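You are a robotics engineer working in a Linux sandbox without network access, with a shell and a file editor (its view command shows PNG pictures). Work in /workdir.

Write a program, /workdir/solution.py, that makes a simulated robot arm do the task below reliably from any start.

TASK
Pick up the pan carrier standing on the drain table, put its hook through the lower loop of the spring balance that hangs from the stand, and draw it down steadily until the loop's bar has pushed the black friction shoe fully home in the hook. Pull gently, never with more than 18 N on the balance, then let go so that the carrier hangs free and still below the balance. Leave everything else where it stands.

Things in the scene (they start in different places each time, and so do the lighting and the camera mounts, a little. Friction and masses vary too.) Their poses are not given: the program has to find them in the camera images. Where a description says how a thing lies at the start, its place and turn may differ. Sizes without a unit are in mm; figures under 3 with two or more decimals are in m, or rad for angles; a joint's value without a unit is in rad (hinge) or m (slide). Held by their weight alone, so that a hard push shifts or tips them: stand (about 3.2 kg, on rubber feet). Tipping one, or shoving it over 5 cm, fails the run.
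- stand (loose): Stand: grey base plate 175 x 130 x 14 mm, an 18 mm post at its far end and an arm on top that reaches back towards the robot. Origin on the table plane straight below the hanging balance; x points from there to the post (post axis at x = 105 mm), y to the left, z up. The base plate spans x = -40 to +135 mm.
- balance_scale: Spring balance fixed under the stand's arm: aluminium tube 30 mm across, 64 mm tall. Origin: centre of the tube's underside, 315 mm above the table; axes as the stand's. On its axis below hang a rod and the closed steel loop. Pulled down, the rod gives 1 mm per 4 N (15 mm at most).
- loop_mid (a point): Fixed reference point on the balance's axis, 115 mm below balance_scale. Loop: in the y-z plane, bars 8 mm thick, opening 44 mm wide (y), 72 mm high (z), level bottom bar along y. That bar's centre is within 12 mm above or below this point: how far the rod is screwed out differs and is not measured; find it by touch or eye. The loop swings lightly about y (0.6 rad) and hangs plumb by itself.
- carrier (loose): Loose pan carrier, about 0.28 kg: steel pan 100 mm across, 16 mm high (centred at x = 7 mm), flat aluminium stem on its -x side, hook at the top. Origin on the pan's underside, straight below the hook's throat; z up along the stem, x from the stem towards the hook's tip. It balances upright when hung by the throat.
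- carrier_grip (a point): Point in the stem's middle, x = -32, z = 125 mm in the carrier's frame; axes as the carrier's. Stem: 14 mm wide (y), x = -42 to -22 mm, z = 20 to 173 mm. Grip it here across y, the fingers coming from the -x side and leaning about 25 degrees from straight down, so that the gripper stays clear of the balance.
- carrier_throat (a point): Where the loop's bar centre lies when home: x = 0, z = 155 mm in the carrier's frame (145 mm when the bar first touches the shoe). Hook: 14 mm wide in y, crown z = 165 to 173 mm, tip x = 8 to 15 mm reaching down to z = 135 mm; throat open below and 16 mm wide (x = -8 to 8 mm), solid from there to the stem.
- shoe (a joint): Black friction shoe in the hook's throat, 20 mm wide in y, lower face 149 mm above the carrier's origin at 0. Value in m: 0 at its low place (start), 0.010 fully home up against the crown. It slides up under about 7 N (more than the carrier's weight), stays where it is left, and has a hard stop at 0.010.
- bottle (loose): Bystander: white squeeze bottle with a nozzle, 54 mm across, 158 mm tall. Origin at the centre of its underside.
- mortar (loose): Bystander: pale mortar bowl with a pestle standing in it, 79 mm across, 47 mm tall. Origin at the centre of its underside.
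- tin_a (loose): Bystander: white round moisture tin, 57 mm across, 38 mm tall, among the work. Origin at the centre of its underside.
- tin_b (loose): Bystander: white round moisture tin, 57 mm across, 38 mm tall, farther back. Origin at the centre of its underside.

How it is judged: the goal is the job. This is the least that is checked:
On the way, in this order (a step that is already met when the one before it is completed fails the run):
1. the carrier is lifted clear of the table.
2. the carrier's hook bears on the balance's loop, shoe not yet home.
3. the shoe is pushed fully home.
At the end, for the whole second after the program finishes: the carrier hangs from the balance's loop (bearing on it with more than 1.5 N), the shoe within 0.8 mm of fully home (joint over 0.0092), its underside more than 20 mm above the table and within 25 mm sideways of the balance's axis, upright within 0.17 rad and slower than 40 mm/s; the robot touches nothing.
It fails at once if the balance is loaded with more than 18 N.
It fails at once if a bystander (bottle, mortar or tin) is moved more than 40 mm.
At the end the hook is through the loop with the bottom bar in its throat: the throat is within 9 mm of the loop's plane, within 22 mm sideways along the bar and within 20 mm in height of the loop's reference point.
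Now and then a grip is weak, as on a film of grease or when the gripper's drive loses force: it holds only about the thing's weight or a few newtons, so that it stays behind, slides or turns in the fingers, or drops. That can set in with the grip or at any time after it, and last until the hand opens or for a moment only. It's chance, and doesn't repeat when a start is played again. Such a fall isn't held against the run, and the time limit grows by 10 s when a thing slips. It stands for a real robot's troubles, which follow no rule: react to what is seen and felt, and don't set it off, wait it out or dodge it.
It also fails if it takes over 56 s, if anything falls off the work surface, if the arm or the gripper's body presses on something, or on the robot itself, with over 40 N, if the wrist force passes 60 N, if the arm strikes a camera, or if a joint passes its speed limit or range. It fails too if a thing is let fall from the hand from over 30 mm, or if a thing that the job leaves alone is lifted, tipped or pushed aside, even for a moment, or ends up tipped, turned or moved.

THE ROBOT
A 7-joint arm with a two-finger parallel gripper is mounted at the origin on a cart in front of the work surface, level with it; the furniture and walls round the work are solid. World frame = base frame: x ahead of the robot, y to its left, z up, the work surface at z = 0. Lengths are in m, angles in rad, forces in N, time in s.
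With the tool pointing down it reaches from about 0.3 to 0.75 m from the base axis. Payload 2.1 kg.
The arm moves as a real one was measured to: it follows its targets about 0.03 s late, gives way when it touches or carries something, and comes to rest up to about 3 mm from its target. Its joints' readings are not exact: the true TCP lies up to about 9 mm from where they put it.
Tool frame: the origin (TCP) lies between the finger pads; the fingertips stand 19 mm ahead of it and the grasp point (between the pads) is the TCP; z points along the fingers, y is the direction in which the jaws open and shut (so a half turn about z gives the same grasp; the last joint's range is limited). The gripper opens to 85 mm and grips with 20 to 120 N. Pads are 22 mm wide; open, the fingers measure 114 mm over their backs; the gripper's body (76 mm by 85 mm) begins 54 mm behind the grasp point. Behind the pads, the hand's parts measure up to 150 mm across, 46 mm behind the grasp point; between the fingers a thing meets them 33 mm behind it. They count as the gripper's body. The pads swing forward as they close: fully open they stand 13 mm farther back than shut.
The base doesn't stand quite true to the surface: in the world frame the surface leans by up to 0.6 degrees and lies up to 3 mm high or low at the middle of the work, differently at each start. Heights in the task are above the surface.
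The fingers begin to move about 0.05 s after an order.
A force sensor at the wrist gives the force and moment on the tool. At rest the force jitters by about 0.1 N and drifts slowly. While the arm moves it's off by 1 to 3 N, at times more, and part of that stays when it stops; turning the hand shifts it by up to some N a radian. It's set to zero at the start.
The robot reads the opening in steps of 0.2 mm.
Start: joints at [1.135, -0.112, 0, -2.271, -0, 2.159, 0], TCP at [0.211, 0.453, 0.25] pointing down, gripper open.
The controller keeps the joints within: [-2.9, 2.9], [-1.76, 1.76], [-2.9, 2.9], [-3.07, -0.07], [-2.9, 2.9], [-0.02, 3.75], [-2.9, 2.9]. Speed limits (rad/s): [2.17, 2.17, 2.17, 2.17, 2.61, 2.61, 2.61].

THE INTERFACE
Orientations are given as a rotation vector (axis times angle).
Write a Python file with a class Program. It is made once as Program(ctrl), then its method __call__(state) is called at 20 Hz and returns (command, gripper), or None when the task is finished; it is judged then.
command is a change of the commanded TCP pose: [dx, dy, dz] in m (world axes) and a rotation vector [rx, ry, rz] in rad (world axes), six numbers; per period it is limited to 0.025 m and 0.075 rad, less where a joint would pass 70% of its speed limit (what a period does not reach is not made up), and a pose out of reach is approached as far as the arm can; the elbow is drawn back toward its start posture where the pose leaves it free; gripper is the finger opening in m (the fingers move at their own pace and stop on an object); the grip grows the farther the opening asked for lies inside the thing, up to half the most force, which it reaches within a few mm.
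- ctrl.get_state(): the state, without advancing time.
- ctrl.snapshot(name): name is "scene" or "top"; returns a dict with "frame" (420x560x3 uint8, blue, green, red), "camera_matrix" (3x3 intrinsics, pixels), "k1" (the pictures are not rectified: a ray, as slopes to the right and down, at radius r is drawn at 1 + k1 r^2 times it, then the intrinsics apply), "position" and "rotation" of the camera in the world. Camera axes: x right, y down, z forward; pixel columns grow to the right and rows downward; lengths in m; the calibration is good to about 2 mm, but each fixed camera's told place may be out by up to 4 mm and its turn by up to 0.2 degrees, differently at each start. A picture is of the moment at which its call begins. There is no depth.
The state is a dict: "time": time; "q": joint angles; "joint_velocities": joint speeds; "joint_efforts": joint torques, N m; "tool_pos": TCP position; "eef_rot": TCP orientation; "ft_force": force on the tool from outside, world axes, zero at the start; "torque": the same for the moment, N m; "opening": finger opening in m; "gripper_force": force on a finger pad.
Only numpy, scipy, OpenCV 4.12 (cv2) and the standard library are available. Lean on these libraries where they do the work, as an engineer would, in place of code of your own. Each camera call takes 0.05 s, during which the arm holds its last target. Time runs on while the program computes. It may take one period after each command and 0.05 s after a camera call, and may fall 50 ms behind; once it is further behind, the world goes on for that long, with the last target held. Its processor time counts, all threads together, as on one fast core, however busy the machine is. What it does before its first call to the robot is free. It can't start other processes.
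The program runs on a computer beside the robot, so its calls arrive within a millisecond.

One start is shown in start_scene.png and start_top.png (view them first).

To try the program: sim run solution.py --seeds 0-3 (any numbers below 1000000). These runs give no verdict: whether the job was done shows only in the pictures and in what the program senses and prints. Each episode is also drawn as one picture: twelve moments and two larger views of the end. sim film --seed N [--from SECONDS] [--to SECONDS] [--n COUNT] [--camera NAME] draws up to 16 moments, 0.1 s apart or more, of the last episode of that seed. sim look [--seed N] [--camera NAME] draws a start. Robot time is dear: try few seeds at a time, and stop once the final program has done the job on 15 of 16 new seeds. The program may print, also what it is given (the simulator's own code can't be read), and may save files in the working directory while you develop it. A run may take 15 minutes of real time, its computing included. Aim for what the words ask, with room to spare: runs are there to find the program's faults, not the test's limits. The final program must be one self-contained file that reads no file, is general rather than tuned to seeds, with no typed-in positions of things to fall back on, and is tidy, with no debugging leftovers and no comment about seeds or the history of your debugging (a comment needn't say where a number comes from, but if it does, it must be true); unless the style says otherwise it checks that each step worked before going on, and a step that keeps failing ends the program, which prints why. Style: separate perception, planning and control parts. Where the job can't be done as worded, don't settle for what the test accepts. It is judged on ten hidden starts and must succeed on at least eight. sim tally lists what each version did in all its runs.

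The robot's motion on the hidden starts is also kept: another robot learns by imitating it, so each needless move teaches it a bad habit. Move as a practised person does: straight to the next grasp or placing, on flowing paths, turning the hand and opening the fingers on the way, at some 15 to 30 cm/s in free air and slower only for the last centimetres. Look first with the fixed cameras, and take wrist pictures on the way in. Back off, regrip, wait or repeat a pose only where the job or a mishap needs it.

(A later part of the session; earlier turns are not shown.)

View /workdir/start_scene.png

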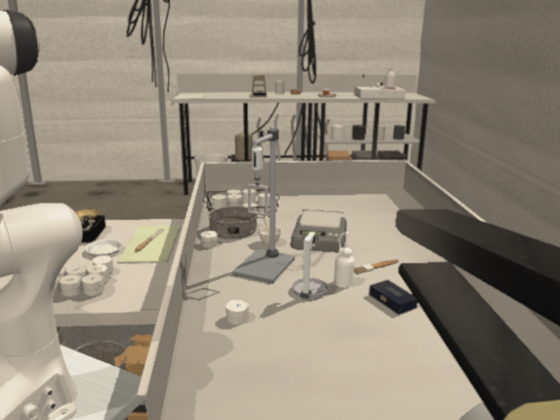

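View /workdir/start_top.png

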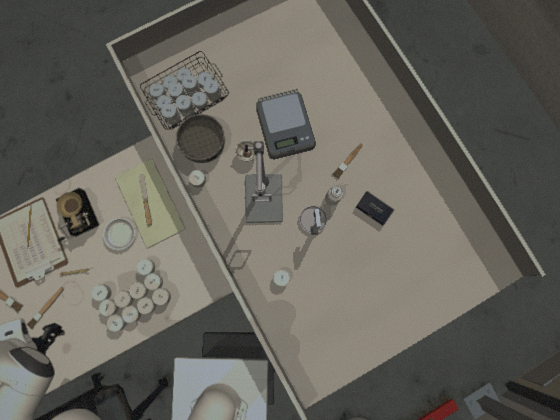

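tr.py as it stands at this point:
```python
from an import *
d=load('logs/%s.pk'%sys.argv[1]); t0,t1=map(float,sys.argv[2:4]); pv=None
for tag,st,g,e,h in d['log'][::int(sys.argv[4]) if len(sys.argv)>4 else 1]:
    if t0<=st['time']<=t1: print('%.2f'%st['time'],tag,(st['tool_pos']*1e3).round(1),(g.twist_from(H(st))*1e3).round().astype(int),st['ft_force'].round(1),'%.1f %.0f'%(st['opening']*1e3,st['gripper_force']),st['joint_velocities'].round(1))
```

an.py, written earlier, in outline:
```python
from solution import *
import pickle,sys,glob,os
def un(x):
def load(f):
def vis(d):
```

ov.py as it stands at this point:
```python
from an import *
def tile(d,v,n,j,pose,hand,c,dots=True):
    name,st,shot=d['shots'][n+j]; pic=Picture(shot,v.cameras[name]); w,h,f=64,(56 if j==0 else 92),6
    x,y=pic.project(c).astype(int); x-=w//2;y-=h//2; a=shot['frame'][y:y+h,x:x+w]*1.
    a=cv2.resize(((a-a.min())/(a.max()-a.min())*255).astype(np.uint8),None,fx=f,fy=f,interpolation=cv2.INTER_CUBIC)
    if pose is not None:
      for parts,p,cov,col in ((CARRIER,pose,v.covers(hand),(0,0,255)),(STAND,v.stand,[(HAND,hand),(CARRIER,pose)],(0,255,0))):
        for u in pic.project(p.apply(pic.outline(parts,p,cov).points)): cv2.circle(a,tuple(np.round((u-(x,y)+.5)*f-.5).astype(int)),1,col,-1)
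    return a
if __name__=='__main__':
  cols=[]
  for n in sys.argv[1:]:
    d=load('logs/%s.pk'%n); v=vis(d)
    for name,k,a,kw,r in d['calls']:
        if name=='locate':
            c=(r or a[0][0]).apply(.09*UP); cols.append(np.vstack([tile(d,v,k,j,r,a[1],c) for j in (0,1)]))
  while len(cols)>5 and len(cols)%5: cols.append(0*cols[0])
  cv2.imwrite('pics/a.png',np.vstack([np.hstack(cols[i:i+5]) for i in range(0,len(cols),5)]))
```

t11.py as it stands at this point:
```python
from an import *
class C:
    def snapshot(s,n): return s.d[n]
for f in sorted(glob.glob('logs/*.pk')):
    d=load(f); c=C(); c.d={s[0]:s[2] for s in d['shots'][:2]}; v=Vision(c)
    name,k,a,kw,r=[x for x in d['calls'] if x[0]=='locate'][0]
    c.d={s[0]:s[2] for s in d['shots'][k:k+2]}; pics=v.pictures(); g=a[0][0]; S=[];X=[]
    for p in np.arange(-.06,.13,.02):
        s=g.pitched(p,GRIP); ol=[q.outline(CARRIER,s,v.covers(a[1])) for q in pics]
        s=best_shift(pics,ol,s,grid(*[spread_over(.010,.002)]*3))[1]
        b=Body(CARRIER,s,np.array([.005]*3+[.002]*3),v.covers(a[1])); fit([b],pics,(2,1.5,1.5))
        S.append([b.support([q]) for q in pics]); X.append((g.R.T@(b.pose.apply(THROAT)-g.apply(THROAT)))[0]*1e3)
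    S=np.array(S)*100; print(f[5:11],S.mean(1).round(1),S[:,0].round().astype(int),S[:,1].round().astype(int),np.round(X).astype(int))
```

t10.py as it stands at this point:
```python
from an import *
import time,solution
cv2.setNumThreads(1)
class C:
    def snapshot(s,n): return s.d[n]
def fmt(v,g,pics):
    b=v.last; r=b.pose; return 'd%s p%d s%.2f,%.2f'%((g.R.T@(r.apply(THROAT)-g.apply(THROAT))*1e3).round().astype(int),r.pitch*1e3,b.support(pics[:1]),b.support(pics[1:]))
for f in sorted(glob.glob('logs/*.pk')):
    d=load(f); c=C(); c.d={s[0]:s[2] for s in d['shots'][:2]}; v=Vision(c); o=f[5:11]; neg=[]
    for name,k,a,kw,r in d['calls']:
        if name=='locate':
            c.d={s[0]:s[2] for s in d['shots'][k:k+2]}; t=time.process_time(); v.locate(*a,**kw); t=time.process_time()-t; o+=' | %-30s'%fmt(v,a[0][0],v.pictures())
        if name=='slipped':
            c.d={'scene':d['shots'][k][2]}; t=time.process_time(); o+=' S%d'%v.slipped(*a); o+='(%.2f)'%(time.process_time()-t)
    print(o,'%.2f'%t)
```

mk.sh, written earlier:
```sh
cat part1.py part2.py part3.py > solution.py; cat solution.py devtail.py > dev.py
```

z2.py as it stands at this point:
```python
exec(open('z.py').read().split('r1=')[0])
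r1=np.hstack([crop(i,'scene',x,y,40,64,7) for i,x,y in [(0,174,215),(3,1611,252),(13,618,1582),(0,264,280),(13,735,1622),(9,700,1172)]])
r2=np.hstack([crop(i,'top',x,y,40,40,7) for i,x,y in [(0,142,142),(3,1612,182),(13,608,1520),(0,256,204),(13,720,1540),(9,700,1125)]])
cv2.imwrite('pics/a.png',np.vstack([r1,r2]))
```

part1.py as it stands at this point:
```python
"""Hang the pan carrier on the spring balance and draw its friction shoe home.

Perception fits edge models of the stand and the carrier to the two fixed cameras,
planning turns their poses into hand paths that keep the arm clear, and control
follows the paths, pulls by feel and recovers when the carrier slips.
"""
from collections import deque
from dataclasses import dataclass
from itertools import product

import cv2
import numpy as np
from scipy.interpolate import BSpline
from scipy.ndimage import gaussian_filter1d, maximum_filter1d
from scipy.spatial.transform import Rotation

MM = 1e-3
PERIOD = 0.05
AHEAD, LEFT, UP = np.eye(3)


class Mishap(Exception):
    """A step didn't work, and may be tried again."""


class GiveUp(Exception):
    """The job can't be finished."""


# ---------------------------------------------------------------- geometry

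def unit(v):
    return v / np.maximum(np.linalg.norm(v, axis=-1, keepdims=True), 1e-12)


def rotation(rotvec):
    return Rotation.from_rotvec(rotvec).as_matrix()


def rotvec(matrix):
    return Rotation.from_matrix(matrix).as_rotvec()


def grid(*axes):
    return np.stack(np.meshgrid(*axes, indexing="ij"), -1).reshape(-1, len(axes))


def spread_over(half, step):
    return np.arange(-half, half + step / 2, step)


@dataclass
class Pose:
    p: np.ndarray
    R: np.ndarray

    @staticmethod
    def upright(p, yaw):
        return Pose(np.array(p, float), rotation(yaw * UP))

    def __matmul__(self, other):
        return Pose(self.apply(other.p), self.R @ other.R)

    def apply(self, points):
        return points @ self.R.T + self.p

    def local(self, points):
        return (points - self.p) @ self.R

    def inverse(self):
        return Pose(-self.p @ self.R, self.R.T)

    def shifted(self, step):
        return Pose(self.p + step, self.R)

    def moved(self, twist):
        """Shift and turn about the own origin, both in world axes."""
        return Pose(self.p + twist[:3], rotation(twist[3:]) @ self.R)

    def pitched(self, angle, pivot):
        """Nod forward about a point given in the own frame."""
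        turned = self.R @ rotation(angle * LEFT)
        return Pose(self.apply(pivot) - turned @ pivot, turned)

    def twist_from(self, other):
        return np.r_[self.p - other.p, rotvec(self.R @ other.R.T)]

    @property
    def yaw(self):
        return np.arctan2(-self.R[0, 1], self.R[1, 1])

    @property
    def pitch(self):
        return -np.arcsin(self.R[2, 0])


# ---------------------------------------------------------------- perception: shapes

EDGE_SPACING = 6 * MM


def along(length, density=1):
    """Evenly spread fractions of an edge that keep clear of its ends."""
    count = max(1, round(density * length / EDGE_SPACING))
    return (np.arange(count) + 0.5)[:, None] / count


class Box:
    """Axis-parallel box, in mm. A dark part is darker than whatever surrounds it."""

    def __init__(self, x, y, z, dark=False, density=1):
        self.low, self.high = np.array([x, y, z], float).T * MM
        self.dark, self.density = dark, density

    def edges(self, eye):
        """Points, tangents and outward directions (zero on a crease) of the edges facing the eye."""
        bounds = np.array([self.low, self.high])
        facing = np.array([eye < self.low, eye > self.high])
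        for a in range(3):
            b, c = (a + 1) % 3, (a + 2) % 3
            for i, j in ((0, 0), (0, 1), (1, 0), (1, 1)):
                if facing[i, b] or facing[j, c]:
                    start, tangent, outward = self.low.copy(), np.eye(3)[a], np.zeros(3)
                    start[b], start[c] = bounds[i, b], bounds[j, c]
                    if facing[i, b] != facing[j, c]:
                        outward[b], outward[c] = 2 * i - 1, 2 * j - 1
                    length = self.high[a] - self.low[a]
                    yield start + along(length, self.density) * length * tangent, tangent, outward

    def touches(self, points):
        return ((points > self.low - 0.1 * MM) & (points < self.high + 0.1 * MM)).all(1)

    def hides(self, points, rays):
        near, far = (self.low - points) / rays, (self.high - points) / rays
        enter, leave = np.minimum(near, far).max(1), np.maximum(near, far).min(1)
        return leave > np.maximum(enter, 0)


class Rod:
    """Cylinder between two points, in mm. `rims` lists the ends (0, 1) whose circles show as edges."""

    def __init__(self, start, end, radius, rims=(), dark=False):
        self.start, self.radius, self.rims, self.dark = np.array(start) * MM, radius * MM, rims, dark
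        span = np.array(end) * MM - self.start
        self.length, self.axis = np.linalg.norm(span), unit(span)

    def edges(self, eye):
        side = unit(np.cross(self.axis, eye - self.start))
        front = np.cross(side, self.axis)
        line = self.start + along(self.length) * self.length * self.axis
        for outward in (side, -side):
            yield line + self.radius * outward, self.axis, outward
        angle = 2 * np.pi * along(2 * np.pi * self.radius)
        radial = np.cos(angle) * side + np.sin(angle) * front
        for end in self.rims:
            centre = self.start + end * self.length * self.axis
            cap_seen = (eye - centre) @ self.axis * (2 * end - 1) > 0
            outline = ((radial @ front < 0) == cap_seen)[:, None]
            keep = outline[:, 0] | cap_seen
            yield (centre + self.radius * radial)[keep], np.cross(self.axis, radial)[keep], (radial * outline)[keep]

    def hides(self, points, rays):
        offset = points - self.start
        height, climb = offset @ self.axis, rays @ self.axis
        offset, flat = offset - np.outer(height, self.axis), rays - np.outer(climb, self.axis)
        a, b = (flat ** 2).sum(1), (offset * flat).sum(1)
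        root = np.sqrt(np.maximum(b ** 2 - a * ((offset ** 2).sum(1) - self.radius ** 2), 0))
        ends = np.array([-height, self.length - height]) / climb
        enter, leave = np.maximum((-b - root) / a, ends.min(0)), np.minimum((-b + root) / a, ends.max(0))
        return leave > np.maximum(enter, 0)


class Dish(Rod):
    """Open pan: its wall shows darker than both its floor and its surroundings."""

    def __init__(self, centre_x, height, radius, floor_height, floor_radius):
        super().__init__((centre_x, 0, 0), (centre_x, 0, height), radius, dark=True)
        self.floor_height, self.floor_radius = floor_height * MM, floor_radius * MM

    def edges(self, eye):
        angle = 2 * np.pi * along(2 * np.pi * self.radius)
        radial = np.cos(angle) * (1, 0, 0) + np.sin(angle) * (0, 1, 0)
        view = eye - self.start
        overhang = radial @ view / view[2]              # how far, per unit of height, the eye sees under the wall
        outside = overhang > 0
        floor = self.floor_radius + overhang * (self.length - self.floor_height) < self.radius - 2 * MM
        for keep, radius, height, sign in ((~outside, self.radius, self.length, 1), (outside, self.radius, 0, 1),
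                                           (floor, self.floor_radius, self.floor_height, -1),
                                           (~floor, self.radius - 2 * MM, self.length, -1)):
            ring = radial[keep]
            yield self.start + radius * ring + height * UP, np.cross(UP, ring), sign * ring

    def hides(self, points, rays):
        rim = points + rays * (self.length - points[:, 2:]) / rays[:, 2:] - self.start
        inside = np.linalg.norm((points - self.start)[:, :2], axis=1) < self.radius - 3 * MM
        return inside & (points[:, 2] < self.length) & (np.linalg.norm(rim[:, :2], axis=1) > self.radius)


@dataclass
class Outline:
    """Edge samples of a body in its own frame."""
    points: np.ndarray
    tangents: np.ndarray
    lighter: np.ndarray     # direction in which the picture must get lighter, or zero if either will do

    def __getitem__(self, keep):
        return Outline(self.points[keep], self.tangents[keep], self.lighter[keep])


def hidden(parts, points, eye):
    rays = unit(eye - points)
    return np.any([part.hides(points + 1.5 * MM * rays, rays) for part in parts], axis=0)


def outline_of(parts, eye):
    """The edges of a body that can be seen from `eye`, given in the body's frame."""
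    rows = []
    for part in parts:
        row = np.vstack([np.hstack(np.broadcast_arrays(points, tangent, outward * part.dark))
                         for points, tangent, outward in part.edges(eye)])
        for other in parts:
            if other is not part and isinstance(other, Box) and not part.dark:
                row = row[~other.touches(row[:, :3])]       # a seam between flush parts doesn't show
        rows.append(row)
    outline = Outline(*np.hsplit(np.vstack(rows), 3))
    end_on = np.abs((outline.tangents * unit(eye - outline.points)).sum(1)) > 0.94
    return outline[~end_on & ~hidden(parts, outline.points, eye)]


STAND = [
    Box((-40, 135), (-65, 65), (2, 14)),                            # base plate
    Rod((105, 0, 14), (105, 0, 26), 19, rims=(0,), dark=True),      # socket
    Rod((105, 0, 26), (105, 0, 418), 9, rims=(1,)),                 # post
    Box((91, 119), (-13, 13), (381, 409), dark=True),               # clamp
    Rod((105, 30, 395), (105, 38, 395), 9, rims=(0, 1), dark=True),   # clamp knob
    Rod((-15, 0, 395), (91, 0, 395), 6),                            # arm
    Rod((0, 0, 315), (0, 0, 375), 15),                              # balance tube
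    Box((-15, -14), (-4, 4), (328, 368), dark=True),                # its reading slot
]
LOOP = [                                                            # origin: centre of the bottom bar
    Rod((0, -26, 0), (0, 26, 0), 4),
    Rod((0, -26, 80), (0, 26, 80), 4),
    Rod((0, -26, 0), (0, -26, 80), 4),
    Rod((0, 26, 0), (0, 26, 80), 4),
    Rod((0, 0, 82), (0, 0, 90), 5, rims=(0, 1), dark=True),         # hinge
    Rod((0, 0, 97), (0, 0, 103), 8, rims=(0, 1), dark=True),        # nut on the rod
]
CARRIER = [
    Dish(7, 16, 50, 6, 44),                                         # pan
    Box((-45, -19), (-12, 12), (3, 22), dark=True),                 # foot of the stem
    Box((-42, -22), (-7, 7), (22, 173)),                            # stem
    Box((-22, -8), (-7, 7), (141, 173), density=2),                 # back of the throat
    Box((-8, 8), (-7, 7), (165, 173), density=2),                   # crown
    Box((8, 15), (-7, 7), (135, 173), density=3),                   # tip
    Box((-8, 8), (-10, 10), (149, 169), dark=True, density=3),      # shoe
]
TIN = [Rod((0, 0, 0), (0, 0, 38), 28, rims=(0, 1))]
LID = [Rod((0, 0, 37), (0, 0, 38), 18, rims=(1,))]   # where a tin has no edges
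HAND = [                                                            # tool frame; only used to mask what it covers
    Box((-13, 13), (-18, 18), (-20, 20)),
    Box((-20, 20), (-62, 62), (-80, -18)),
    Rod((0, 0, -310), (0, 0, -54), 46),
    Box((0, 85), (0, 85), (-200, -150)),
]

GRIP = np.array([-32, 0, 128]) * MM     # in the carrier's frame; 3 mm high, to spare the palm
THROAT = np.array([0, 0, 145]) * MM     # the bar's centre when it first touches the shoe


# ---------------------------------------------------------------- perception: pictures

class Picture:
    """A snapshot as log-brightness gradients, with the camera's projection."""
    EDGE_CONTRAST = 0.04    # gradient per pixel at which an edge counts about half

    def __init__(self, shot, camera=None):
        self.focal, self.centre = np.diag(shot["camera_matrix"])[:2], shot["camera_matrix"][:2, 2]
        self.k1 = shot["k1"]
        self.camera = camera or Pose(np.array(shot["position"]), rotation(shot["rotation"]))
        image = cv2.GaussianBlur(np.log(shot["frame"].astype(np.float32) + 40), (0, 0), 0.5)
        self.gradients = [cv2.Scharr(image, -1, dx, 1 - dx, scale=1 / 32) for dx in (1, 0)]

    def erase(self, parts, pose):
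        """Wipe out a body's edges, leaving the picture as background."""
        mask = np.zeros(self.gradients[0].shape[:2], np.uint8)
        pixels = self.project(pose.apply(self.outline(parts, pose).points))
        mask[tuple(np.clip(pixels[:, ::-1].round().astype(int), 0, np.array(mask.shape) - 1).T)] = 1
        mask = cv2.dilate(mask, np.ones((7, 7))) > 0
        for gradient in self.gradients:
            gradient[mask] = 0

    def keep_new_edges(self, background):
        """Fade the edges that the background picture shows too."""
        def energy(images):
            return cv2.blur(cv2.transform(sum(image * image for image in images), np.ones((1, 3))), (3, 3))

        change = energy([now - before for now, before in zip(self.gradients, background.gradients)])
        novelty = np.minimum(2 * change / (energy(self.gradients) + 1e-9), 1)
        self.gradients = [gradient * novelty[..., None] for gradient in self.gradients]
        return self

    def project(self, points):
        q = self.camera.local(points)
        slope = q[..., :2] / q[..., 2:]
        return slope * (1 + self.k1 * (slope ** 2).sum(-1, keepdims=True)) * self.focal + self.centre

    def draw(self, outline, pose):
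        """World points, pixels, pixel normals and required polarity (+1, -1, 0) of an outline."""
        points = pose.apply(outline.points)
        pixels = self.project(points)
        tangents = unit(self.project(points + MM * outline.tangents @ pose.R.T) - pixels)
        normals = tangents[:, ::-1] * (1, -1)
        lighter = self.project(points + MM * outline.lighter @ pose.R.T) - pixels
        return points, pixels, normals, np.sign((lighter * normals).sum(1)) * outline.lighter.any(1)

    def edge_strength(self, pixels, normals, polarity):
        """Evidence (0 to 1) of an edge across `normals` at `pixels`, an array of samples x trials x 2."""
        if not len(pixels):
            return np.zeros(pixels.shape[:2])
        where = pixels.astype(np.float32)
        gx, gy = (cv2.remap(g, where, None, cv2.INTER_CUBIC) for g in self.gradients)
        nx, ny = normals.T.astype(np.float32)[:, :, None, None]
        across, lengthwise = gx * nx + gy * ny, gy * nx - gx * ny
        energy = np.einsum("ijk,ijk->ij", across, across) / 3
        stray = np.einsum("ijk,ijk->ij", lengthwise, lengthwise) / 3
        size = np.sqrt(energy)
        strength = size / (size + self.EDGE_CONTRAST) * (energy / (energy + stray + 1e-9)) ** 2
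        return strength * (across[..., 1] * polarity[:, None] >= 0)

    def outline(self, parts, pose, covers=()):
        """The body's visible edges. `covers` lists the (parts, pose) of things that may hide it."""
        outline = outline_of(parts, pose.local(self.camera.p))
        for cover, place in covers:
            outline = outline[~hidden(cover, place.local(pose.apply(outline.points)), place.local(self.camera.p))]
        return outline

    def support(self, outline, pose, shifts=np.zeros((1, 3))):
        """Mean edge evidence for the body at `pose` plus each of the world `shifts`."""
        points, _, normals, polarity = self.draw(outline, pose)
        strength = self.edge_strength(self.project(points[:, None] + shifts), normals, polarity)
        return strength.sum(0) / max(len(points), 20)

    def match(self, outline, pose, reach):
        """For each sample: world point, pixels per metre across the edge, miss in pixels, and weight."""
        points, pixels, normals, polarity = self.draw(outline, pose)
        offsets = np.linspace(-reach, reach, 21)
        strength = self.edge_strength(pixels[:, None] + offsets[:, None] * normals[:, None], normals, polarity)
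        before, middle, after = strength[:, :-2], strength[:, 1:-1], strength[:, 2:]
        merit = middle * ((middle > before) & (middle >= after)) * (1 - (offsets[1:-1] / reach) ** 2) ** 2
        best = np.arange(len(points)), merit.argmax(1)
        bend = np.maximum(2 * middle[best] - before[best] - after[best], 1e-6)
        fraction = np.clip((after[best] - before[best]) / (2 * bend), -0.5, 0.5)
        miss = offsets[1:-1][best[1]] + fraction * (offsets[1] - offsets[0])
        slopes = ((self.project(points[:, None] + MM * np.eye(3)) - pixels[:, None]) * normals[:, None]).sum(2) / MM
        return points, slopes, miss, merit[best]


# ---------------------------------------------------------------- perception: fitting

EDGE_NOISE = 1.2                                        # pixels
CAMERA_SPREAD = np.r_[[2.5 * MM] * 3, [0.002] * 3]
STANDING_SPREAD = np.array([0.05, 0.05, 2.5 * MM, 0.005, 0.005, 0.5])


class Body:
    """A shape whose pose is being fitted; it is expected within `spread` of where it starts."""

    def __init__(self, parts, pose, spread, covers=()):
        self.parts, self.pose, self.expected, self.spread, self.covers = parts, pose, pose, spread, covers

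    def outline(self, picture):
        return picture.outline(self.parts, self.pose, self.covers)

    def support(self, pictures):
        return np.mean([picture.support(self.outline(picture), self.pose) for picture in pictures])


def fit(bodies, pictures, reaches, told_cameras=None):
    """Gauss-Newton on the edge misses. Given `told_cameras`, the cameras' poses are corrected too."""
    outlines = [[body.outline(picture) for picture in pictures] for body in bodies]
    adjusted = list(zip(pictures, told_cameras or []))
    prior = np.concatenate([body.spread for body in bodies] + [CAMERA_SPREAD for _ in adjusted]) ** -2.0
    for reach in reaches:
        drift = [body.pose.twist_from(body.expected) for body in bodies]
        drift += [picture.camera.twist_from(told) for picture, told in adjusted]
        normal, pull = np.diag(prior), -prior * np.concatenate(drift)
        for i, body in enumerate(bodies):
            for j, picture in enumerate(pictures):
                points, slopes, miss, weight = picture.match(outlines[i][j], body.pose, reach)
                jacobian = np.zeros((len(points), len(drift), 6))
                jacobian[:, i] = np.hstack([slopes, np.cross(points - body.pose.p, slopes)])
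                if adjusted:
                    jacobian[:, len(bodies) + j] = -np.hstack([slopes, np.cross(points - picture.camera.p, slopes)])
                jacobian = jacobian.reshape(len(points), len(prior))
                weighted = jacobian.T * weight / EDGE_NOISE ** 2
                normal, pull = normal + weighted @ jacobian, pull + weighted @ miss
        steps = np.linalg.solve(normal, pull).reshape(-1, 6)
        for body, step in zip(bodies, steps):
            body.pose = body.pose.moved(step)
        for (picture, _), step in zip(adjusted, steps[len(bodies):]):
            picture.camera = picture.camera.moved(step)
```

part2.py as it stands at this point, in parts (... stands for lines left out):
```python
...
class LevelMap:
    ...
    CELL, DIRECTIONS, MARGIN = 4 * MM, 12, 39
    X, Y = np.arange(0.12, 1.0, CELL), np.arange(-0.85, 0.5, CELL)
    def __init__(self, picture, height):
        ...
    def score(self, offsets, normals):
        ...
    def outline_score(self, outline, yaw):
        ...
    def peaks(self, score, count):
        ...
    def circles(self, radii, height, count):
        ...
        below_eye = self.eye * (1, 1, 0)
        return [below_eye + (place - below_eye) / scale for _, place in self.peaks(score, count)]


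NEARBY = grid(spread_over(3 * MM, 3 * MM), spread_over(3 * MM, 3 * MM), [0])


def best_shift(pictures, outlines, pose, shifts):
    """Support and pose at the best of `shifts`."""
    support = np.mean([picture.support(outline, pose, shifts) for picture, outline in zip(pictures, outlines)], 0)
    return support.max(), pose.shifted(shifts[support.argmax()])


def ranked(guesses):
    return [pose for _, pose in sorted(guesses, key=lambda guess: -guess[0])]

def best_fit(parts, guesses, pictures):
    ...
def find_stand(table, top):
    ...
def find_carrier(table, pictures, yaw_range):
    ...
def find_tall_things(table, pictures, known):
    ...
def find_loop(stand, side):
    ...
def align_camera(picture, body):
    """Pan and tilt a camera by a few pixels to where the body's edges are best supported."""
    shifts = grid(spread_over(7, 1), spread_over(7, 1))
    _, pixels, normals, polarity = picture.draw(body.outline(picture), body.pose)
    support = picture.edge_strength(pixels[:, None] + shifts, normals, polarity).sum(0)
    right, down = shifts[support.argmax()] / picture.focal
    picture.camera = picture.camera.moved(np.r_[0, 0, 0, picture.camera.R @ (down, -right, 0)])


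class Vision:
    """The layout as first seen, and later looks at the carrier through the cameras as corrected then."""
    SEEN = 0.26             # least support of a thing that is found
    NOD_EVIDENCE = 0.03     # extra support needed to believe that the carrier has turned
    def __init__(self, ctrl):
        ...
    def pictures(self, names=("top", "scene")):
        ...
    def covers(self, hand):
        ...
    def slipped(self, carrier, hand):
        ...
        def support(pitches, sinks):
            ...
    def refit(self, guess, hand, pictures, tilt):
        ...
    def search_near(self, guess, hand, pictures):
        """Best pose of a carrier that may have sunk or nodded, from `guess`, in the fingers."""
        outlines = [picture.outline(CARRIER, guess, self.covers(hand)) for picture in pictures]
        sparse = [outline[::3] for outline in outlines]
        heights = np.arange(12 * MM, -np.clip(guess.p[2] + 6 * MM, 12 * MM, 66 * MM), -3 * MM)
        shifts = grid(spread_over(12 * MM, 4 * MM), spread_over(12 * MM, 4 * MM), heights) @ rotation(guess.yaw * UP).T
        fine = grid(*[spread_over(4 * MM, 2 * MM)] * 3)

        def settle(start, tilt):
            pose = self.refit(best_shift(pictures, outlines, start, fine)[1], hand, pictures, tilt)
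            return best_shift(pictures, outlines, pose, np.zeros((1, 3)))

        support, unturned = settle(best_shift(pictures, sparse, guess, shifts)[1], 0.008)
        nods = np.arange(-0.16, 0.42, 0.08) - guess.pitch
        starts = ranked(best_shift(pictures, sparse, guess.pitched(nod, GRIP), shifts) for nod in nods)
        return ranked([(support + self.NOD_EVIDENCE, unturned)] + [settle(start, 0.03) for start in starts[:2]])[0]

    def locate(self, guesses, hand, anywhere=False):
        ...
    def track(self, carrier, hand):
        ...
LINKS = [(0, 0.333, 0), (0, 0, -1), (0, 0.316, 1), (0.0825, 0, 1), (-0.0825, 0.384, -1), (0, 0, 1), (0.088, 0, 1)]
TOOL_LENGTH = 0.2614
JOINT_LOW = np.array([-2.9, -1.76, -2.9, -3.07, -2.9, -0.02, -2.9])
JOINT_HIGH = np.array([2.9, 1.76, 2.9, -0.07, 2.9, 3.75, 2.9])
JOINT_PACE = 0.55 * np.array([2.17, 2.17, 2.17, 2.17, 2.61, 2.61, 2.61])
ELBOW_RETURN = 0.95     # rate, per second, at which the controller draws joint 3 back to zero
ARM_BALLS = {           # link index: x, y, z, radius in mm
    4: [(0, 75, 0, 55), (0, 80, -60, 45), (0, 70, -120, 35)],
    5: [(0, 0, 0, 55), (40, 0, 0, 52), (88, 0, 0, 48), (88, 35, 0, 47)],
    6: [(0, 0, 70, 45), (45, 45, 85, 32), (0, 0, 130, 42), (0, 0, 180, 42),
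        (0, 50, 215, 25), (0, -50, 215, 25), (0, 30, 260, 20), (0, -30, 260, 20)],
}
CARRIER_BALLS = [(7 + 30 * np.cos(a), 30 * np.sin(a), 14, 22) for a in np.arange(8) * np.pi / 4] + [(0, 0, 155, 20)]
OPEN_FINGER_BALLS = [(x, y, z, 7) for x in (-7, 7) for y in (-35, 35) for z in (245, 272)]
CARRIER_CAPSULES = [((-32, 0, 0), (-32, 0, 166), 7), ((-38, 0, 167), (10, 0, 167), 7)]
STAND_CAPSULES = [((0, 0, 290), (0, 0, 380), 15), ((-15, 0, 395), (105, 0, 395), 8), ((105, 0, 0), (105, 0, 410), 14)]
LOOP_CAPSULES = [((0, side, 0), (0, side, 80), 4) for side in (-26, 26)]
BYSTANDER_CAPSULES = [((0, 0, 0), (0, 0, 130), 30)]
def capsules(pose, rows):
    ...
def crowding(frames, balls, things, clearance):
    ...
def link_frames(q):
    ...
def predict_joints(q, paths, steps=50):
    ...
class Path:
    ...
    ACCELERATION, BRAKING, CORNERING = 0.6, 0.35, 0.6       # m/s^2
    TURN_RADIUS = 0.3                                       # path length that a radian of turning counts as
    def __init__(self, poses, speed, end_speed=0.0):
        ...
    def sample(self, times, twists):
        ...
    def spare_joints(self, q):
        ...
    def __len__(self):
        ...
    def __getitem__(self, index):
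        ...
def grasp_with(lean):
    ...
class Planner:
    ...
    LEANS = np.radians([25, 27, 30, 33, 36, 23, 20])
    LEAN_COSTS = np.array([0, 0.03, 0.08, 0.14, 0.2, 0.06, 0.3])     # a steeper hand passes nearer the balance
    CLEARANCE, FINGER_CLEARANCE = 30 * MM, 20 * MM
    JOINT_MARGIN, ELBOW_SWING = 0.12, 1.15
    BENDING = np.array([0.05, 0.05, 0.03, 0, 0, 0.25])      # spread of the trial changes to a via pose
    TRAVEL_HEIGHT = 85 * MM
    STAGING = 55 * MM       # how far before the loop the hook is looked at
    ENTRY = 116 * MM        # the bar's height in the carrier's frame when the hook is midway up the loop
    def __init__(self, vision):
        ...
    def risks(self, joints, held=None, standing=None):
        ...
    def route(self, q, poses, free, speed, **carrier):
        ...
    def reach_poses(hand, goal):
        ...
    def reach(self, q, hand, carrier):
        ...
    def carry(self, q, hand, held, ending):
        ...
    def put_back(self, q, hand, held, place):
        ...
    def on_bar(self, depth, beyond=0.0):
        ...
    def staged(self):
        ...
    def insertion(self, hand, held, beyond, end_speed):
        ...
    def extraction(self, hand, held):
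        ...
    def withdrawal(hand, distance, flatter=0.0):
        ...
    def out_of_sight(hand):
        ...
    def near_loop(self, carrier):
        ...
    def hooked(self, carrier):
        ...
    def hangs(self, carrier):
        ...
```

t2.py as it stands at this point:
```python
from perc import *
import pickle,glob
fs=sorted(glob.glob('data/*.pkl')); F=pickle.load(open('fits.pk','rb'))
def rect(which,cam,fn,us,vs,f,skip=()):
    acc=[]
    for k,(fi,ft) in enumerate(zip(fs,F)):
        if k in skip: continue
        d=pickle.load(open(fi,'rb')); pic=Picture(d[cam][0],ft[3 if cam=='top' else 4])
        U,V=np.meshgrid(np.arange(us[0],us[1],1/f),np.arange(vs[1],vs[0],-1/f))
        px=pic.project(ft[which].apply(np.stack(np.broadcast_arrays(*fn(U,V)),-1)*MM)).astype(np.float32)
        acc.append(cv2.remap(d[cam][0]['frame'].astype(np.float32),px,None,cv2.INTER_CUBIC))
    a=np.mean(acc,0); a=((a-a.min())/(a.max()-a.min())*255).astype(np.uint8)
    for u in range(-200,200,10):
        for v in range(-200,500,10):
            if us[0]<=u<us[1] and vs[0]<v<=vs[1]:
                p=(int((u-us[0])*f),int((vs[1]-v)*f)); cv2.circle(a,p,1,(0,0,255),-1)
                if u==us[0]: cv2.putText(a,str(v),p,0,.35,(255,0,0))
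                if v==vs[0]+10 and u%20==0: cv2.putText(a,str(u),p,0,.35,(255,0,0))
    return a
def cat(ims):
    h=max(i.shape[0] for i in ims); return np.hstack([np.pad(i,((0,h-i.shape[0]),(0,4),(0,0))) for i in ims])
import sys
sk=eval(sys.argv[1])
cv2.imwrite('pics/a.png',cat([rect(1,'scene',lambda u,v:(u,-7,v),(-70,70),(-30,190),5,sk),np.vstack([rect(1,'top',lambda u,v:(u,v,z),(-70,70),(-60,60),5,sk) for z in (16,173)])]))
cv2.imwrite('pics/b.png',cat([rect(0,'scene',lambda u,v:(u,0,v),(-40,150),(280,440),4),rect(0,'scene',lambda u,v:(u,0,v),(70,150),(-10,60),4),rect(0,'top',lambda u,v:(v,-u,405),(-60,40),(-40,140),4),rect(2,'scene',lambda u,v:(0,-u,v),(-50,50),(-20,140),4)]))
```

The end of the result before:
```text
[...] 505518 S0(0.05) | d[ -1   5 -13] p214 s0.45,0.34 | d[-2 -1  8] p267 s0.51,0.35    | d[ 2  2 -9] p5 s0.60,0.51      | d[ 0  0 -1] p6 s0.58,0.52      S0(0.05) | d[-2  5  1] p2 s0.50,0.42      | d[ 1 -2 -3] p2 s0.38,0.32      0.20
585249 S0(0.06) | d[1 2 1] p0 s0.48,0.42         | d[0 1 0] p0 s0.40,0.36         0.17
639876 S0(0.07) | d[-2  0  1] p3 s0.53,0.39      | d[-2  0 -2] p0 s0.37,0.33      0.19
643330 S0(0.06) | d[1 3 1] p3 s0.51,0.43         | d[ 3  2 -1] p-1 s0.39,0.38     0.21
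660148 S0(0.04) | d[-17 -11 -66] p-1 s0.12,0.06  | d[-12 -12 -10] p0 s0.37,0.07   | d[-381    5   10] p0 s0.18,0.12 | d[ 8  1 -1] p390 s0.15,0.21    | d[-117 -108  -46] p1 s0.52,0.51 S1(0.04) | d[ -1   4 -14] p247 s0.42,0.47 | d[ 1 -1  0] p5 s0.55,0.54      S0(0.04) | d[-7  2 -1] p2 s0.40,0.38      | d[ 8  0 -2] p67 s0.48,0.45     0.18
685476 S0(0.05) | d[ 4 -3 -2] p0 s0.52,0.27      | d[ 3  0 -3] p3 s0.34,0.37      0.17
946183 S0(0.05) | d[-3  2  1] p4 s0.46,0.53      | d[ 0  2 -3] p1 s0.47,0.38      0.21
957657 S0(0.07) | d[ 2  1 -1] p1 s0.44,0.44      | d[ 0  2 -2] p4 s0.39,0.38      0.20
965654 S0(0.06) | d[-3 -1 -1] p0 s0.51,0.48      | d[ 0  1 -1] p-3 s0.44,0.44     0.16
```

```bash
cd /workdir; python3 tr.py 334906 4.2 5.4 | sed 's/  */ /g' | cut -c1-90; cat > t11.py <<'E'
from an import *
from ov import tile
class C:
    def snapshot(s,n): return s.d[n]
cols=[]
for f in sorted(glob.glob('logs/*.pk')):
    d=load(f); c=C(); c.d={s[0]:s[2] for s in d['shots'][:2]}; v=Vision(c); v.cameras={k:b.camera for k,b in v.backgrounds.items()}
    name,k,a,kw,r=[x for x in d['calls'] if x[0]=='locate'][0]
    c.d={s[0]:s[2] for s in d['shots'][k:k+2]}; pics=v.pictures(); g=a[0][0]; S=[];X=[]
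    ol=[q.outline(CARRIER,g,v.covers(a[1])) for q in pics]
    for p in np.arange(-.08,.11,.02):
        s=g.pitched(p,GRIP)
        s=best_shift(pics,ol,s,grid(*[spread_over(.012,.002)]*3))[1]
        s=v.refit(s,a[1],pics,.002)
        S.append([q.support(o,s)[0] for q,o in zip(pics,ol)]); X.append((g.R.T@(s.apply(THROAT)-g.apply(THROAT)))[0]*1e3)
        if '334906' in f and round(p,2) in(-.06,0): cols.append(np.vstack([tile(d,v,k,j,s,a[1],g.apply(.09*UP)) for j in (0,1)]))
    if '334906' in f: cols.append(np.vstack([tile(d,v,k,j,None,a[1],g.apply(.09*UP)) for j in (0,1)]))
    S=np.array(S)*100; print(f[5:11],S.mean(1).round(1),S[:,0].round().astype(int),S[:,1].round().astype(int),np.round(X).astype(int))
cv2.imwrite('pics/a.png',cv2.resize(np.hstack(cols),None,fx=1.4,fy=1.4))
E
python3 t11.py
```

View /workdir/pics/a.png

```text
4.22 pick_up.follow [ 437.4 -364.9 188. ] [ 3 -1 -9 4 0 -1] [ 0.3 0. -0.3] 56.0 0 [-0.4 0.
4.27 pick_up.follow [ 439.9 -365.1 182.4] [ 3 -1 -10 4 0 0] [-0.5 0.6 0.5] 56.0 0 [-0.5 0.
4.32 pick_up.follow [ 442.3 -365.3 176.5] [ 4 -1 -10 3 0 0] [ 0.5 0.3 -0.1] 56.0 0 [-0.5 0
4.37 pick_up.follow [ 444.5 -365.8 170.3] [ 5 -1 -11 2 0 0] [-0.2 1.1 0.1] 56.0 0 [-0.5 0.
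4.42 pick_up.follow [ 447. -366.6 163.8] [ 5 -1 -11 1 0 0] [-0.3 0.9 -0.3] 56.0 0 [-0.6 0.
4.47 pick_up.follow [ 449.9 -367.4 156.8] [ 5 -1 -10 0 0 -1] [0.2 0.4 0.1] 56.0 0 [-0.6 0.
4.52 pick_up.follow [ 453.1 -367.9 149.7] [ 4 -1 -8 0 -1 -1] [-0.1 0.4 0.1] 56.0 0 [-0.5 0
4.57 pick_up.follow [ 456.2 -368. 143. ] [ 3 -1 -6 -2 -3 -1] [ 0.8 0.3 -0.4] 56.0 0 [-0.5 
4.62 pick_up.follow [ 459. -368.2 137.6] [ 2 -1 -4 -2 -3 -2] [ 0.2 0.1 -0.9] 56.0 0 [-0.4 
4.67 pick_up.follow [ 461.1 -368.7 133.9] [ 1 0 -3 -2 -3 -1] [ 0.7 0.2 -1.1] 56.0 0 [-0.4 
4.72 pick_up.follow [ 462.4 -369.3 131.5] [ 0 0 -2 -1 -1 -1] [ 0.5 0.2 -0.6] 56.0 0 [-0.4 
4.77 pick_up.follow [ 463.2 -369.7 130.2] [ 0 0 -1 -1 1 -1] [ 0.3 0.3 -0.5] 56.0 0 [-0.3 0
4.82 pick_up.follow [ 463.4 -370. 129.5] [ 0 1 -2 -1 2 0] [-0.1 0.5 -0.2] 56.0 0 [-0.3 -0.
4.87 pick_up.hold [ 463.6 -370.4 128.8] [ 0 1 -1 -1 3 0] [-0.3 0.1 -0.1] 56.0 0 [-0.3 0. 0
4.92 pick_up.close [ 463.9 -370.4 128.1] [ 0 1 0 -2 4 1] [ 0. 0.2 -0.2] 56.0 0 [-0.3 -0. 0
4.97 pick_up.close [ 464.2 -370.3 127.5] [-1 1 0 -1 4 0] [-0.3 0.4 -0.4] 56.0 0 [-0.2 -0. 
5.02 pick_up.close [ 464.5 -370.3 127.2] [-1 1 0 1 3 -2] [-0.1 0.3 -0.4] 50.1 0 [-0.2 -0. 
5.07 pick_up.close [ 464.9 -370.3 127.3] [-1 1 0 1 3 -2] [ 0.2 0.3 -0.3] 42.7 0 [-0.2 -0. 
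5.12 pick_up.close [ 465.1 -370.3 127.7] [-2 1 0 1 3 -1] [0.4 0.4 0. ] 35.2 0 [-0.2 -0.1 0
5.17 pick_up.close [ 465. -370.3 128. ] [-1 1 0 0 3 -1] [ 0.5 0.2 -0.1] 27.7 0 [-0.2 -0.1 
5.22 pick_up.close [ 464.5 -370.8 128.4] [-1 1 -1 1 3 0] [-0. -0.4 0.3] 20.2 0 [-0.2 -0.1 
5.27 pick_up.close [ 464. -371.1 128.5] [ 0 2 -1 2 3 1] [-1.5 -0.2 2.2] 13.4 56 [-0.2 -0.1
5.32 carry.follow [ 463.9 -370.6 128.5] [0 1 0 1 3 0] [-0.1 0.7 0.1] 13.3 59 [-0.2 -0. 0.2
5.37 carry.follow [ 464. -370.4 128.6] [ 0 1 2 1 3 -1] [ 0.5 -0.5 -1.2] 13.3 59 [-0.2 -0. 
042247 [33.4 34.6 35.5 35.7 39.6 40.8 39.6 37.7 36.3 35.9] [36 37 35 34 39 40 35 32 30 31] [30 32 36 38 40 42 45 43 43 41] [-13 -11  -8  -5  -1   0   1   7   7  13]
257477 [33.1 34.3 36.1 38.  40.2 41.2 40.1 37.5 34.5 32.8] [36 36 38 38 40 40 37 32 29 28] [30 33 35 38 40 43 43 43 40 37] [-1  1 -5 -2  0  2  5  7 11 13]
334906 [32.4 33.6 33.7 30.5 29.8 29.3 29.8 30.1 28.2 25.8] [39 40 39 33 31 31 31 32 28 23] [26 27 28 28 29 28 28 28 29 28] [ 1  2  3  5  8 -2 -2 -2 -1  5]
427608 [27.9 29.2 30.1 31.3 32.3 33.6 36.3 40.6 41.5 41.3] [27 28 29 30 31 36 38 41 42 41] [29 31 31 32 33 31 35 40 41 41] [-12  -7  -4  -1  -8  -6  -2   0   2   4]
505518 [21.1 21.8 22.5 23.9 22.  23.  23.2 23.  26.3 25.7] [23 22 24 26 19 20 19 17 21 19] [19 21 21 22 25 27 28 29 32 32] [ -8  -9  -9 -10 -15 -17 -15 -13 -16 -12]
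585249 [37.2 39.8 40.8 41.9 44.4 44.3 41.7 39.2 36.4 36. ] [45 46 45 45 46 44 38 36 31 32] [29 34 37 39 43 45 46 42 42 40] [-11  -8  -5  -2   1   3   5   8  11  14]
639876 [40.1 43.1 44.9 43.9 45.3 44.3 43.1 41.9 41.6 39.4] [50 53 57 51 52 49 46 44 45 42] [30 33 33 37 39 40 40 40 39 37] [-14 -12  -9  -4  -2   0   3   6   9  11]
643330 [36.1 39.  42.1 44.5 47.2 47.6 45.4 43.8 41.4 38.5] [42 43 47 49 51 50 45 44 40 40] [30 35 37 40 43 45 46 44 42 37] [-11  -8  -5  -3   0   2   5   8  10  14]
660148 [12.  11.2 10.7 10.4 10.1  9.9  9.9 10.9 11.3 10.7] [19 18 17 17 15 14 14 16 17 15] [5 5 4 4 5 5 6 6 6 6] [-14 -13 -14 -15 -16 -16 -15 -15 -14 -13]
685476 [32.6 34.5 36.4 38.2 39.  39.2 36.5 37.3 35.7 33.5] [40 43 45 48 52 50 45 47 43 39] [25 26 28 29 26 28 28 28 28 28] [-8 -5 -3  0  4  5  8 11 14 16]
946183 [38.5 40.7 43.3 45.  48.4 48.9 45.6 41.6 38.2 35.1] [44 43 43 44 45 43 42 38 36 35] [33 38 43 46 52 55 50 45 41 35] [-15 -12 -10  -5  -3  -2   0   3   6  10]
957657 [35.9 38.5 40.7 42.4 42.7 43.2 44.2 42.5 40.  36.7] [37 39 41 43 42 42 43 41 39 37] [35 38 40 42 43 44 46 44 41 36] [-8 -6 -3 -1  2  4  7  9 13 15]
965654 [40.  41.9 43.6 46.6 48.5 48.1 48.6 45.6 43.6 41.3] [45 45 46 47 49 47 47 43 41 38] [35 39 41 46 48 49 50 48 47 45] [-13 -10  -8  -5  -3   0   3   5   8  11]
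```

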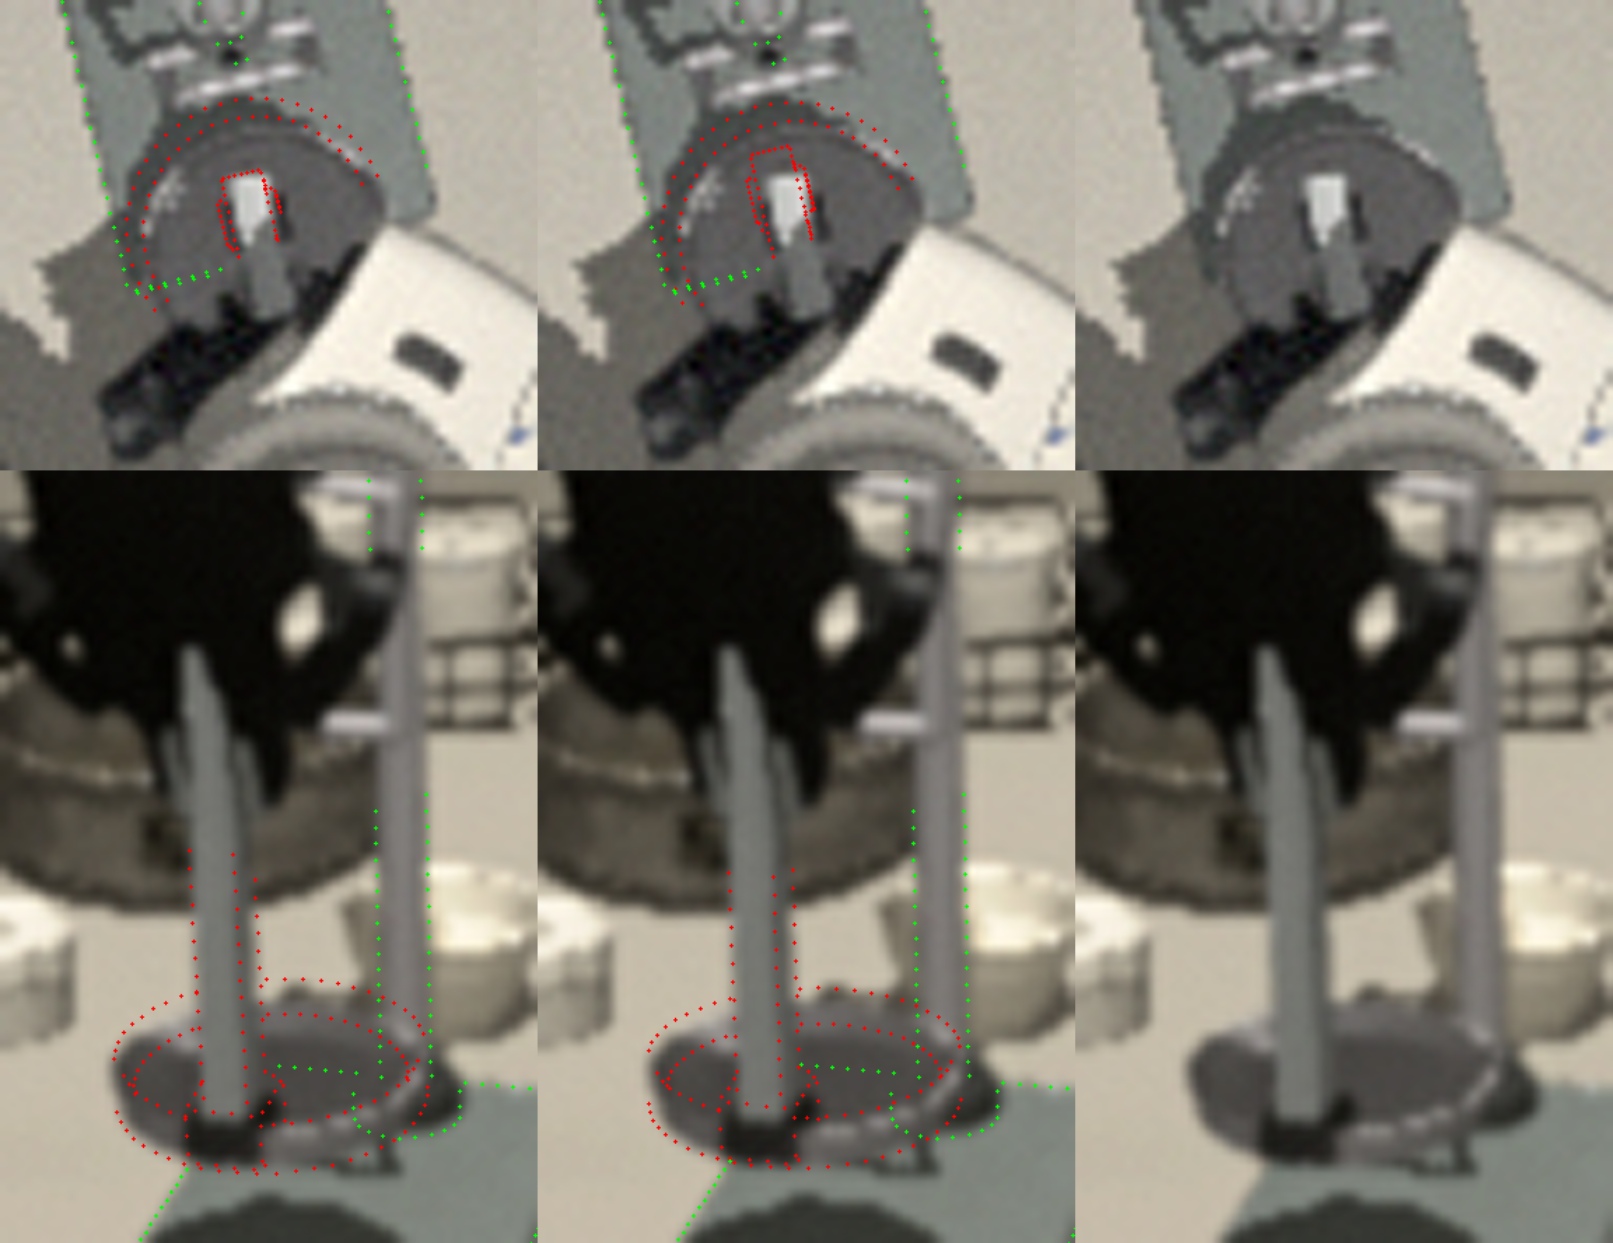

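```bash
cd /workdir; python3 - <<'E'
s=open('part1.py').read()
s=s.replace("(141, 173), density=2), ","(141, 173), density=3), ").replace("(165, 173), density=2), ","(165, 173), density=3), ").replace("(135, 173), density=3), ","(135, 173), density=6), ").replace("dark=True, density=3), ","dark=True, density=6), ")
open('part1.py','w').write(s)
s=open('part2.py').read()
s=s.replace('''def best_shift(pictures, outlines, pose, shifts):
    """Support and pose at the best of `shifts`."""
    support = np.mean([picture.support(outline, pose, shifts) for picture, outline in zip(pictures, outlines)], 0)
''','''def best_shift(pictures, outlines, pose, shifts, doubt=0.0):
    """Support, less `doubt`, and pose at the best of `shifts`."""
    support = np.mean([picture.support(outline, pose, shifts) for picture, outline in zip(pictures, outlines)], 0)
    support = support - doubt
''')
s=s.replace("shifts = grid(spread_over(12 * MM, 4 * MM), spread_over(12 * MM, 4 * MM), heights) @ rotation(guess.yaw * UP).T","shifts = grid(spread_over(12 * MM, 3 * MM), spread_over(9 * MM, 3 * MM), heights) @ rotation(guess.yaw * UP).T\n        doubt = 0.03 * (shifts[:, :2] ** 2).sum(1) / (12 * MM) ** 2")
s=s.replace("guess, shifts)[1], 0.008)","guess, shifts, doubt)[1], 0.008)").replace("guess.pitched(nod, GRIP), shifts) for","guess.pitched(nod, GRIP), shifts, doubt) for").replace("outline[::3] for outline in outlines","outline[::4] for outline in outlines").replace("fine = grid(*[spread_over(4 * MM, 2 * MM)] * 3)","fine = grid(*[spread_over(3 * MM, 1.5 * MM)] * 3)")
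s=s.replace("SEEN = 0.26 ","SEEN = 0.23 ")
open('part2.py','w').write(s)
E
sh mk.sh; OMP_NUM_THREADS=1 python3 t10.py; cat > t12.py <<'E'
from an import *
import time
cv2.setNumThreads(1)
class C:
    def snapshot(s,n): return s.d[n][0]
for f in sorted(glob.glob('data/*.pkl')):
    c=C(); c.d=pickle.load(open(f,'rb')); t=time.process_time(); v=Vision(c); print(f[5:12],v.carrier.p*1e3,round(v.carrier.yaw,2),v.loop.p*1e3,round(time.process_time()-t,2))
E
OMP_NUM_THREADS=1 python3 t12.py
```

```text
042247 S0(0.09) | d[ 0  3 -2] p6 s0.38,0.41      | d[ 2  1 12] p-178 s0.28,0.47   | d[ 7  0 -1] p54 s0.32,0.43     | d[-10   6  11] p5 s0.34,0.41   | d[-4 -2  0] p0 s0.37,0.46      0.24
257477 S0(0.09) | d[1 4 1] p3 s0.41,0.41         | d[-2  1  6] p-1 s0.35,0.30     0.24
334906 S0(0.04) | d[1 8 2] p-71 s0.39,0.26       | d[-2  0 -3] p0 s0.30,0.29      0.18
427608 S0(0.09) | d[ 2  2 -2] p87 s0.43,0.42     | d[-3 -1  1] p-1 s0.37,0.34     0.30
505518 S0(0.05) | d[ 0  4 -6] p231 s0.46,0.40    | d[-1 -2  8] p218 s0.47,0.34    | d[ 2  3 -9] p9 s0.55,0.52      | d[0 0 0] p8 s0.53,0.53         S0(0.05) | d[-1  3  0] p2 s0.51,0.38      | d[-1 -2  7] p7 s0.37,0.32      0.25
585249 S0(0.07) | d[1 2 2] p0 s0.47,0.43         | d[0 1 1] p0 s0.39,0.36         0.20
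639876 S0(0.11) | d[-2  1  1] p3 s0.47,0.39      | d[-3  1 -1] p-1 s0.36,0.32     0.26
643330 S0(0.09) | d[1 4 1] p3 s0.49,0.44         | d[1 3 0] p-3 s0.36,0.41        0.27
660148 S0(0.05) | d[-18 -11 -66] p-1 s0.19,0.05  | d[-14 -11   2] p0 s0.44,0.04   | d[-382    5   11] p0 s0.15,0.14 | d[ 5  1 -1] p390 s0.29,0.21    | d[-117 -108  -46] p2 s0.48,0.51 S1(0.05) | d[ -1   4 -14] p248 s0.36,0.47 | d[ 1 -1  0] p6 s0.52,0.54      S0(0.05) | d[-7  3 -1] p2 s0.40,0.38      | d[ 9  0 -2] p77 s0.47,0.45     0.20
685476 S0(0.07) | d[ 4 -3 -1] p2 s0.51,0.26      | d[ 3  0 -3] p2 s0.38,0.36      0.19
946183 S0(0.05) | d[-3  2  1] p5 s0.46,0.55      | d[ 0  2 -3] p2 s0.46,0.35      0.25
957657 S0(0.10) | d[ 2  0 -2] p2 s0.41,0.43      | d[ 0  2 -2] p5 s0.39,0.36      0.24
965654 S0(0.07) | d[-3 -1 -2] p-1 s0.49,0.48     | d[ 0  2 -2] p-1 s0.43,0.44     0.17
s000.pk [ 465.89 -318.3     0.52] -0.76 [624.71 -52.5  200.22] 0.32
s001.pk [ 541.88 -450.71   -1.06] -0.77 [ 620.48 -105.68  202.62] 0.31
t042247 [ 402.56 -370.62   -2.1 ] -1.03 [ 676.29 -150.29  213.02] 0.31
t257477 [ 507.52 -393.79   -0.03] -0.84 [ 606.98 -178.93  193.7 ] 0.32
t289537 [ 491.76 -293.26    0.06] -0.19 [560.17 -95.02 205.88] 0.32
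t334906 [ 495.01 -374.67   -0.27] -0.16 [ 598.81 -138.55  203.52] 0.31
t427608 [ 598.23 -285.16    0.42] -0.7 [ 529.2  -102.79  211.  ] 0.31
t505518 [ 564.64 -335.84    1.76] -0.43 [ 635.13 -190.77  193.35] 0.31
t585249 [ 448.4  -356.81   -0.9 ] -0.49 [656.34 -37.74 191.3 ] 0.31
t639876 [ 513.31 -221.88   -0.42] -0.87 [ 657.52 -122.39  190.11] 0.31
t643330 [ 504.62 -350.74   -1.05] -0.69 [ 621.55 -177.11  207.47] 0.32
t660148 [ 668.55 -221.96    1.12] 0.27 [592.92 -76.92 214.56] 0.33
t946183 [ 453.79 -421.77   -2.  ] -0.4 [ 469.27 -174.61  194.63] 0.32
t957657 [ 556.96 -330.44    1.15] -0.87 [ 500.98 -129.3   198.65] 0.31
t965654 [ 455.94 -500.95    0.02] -0.63 [ 493.51 -183.61  192.69] 0.32
t990224 [ 604.56 -337.71   -1.99] -0.51 [ 602.5  -142.    203.04] 0.31
```

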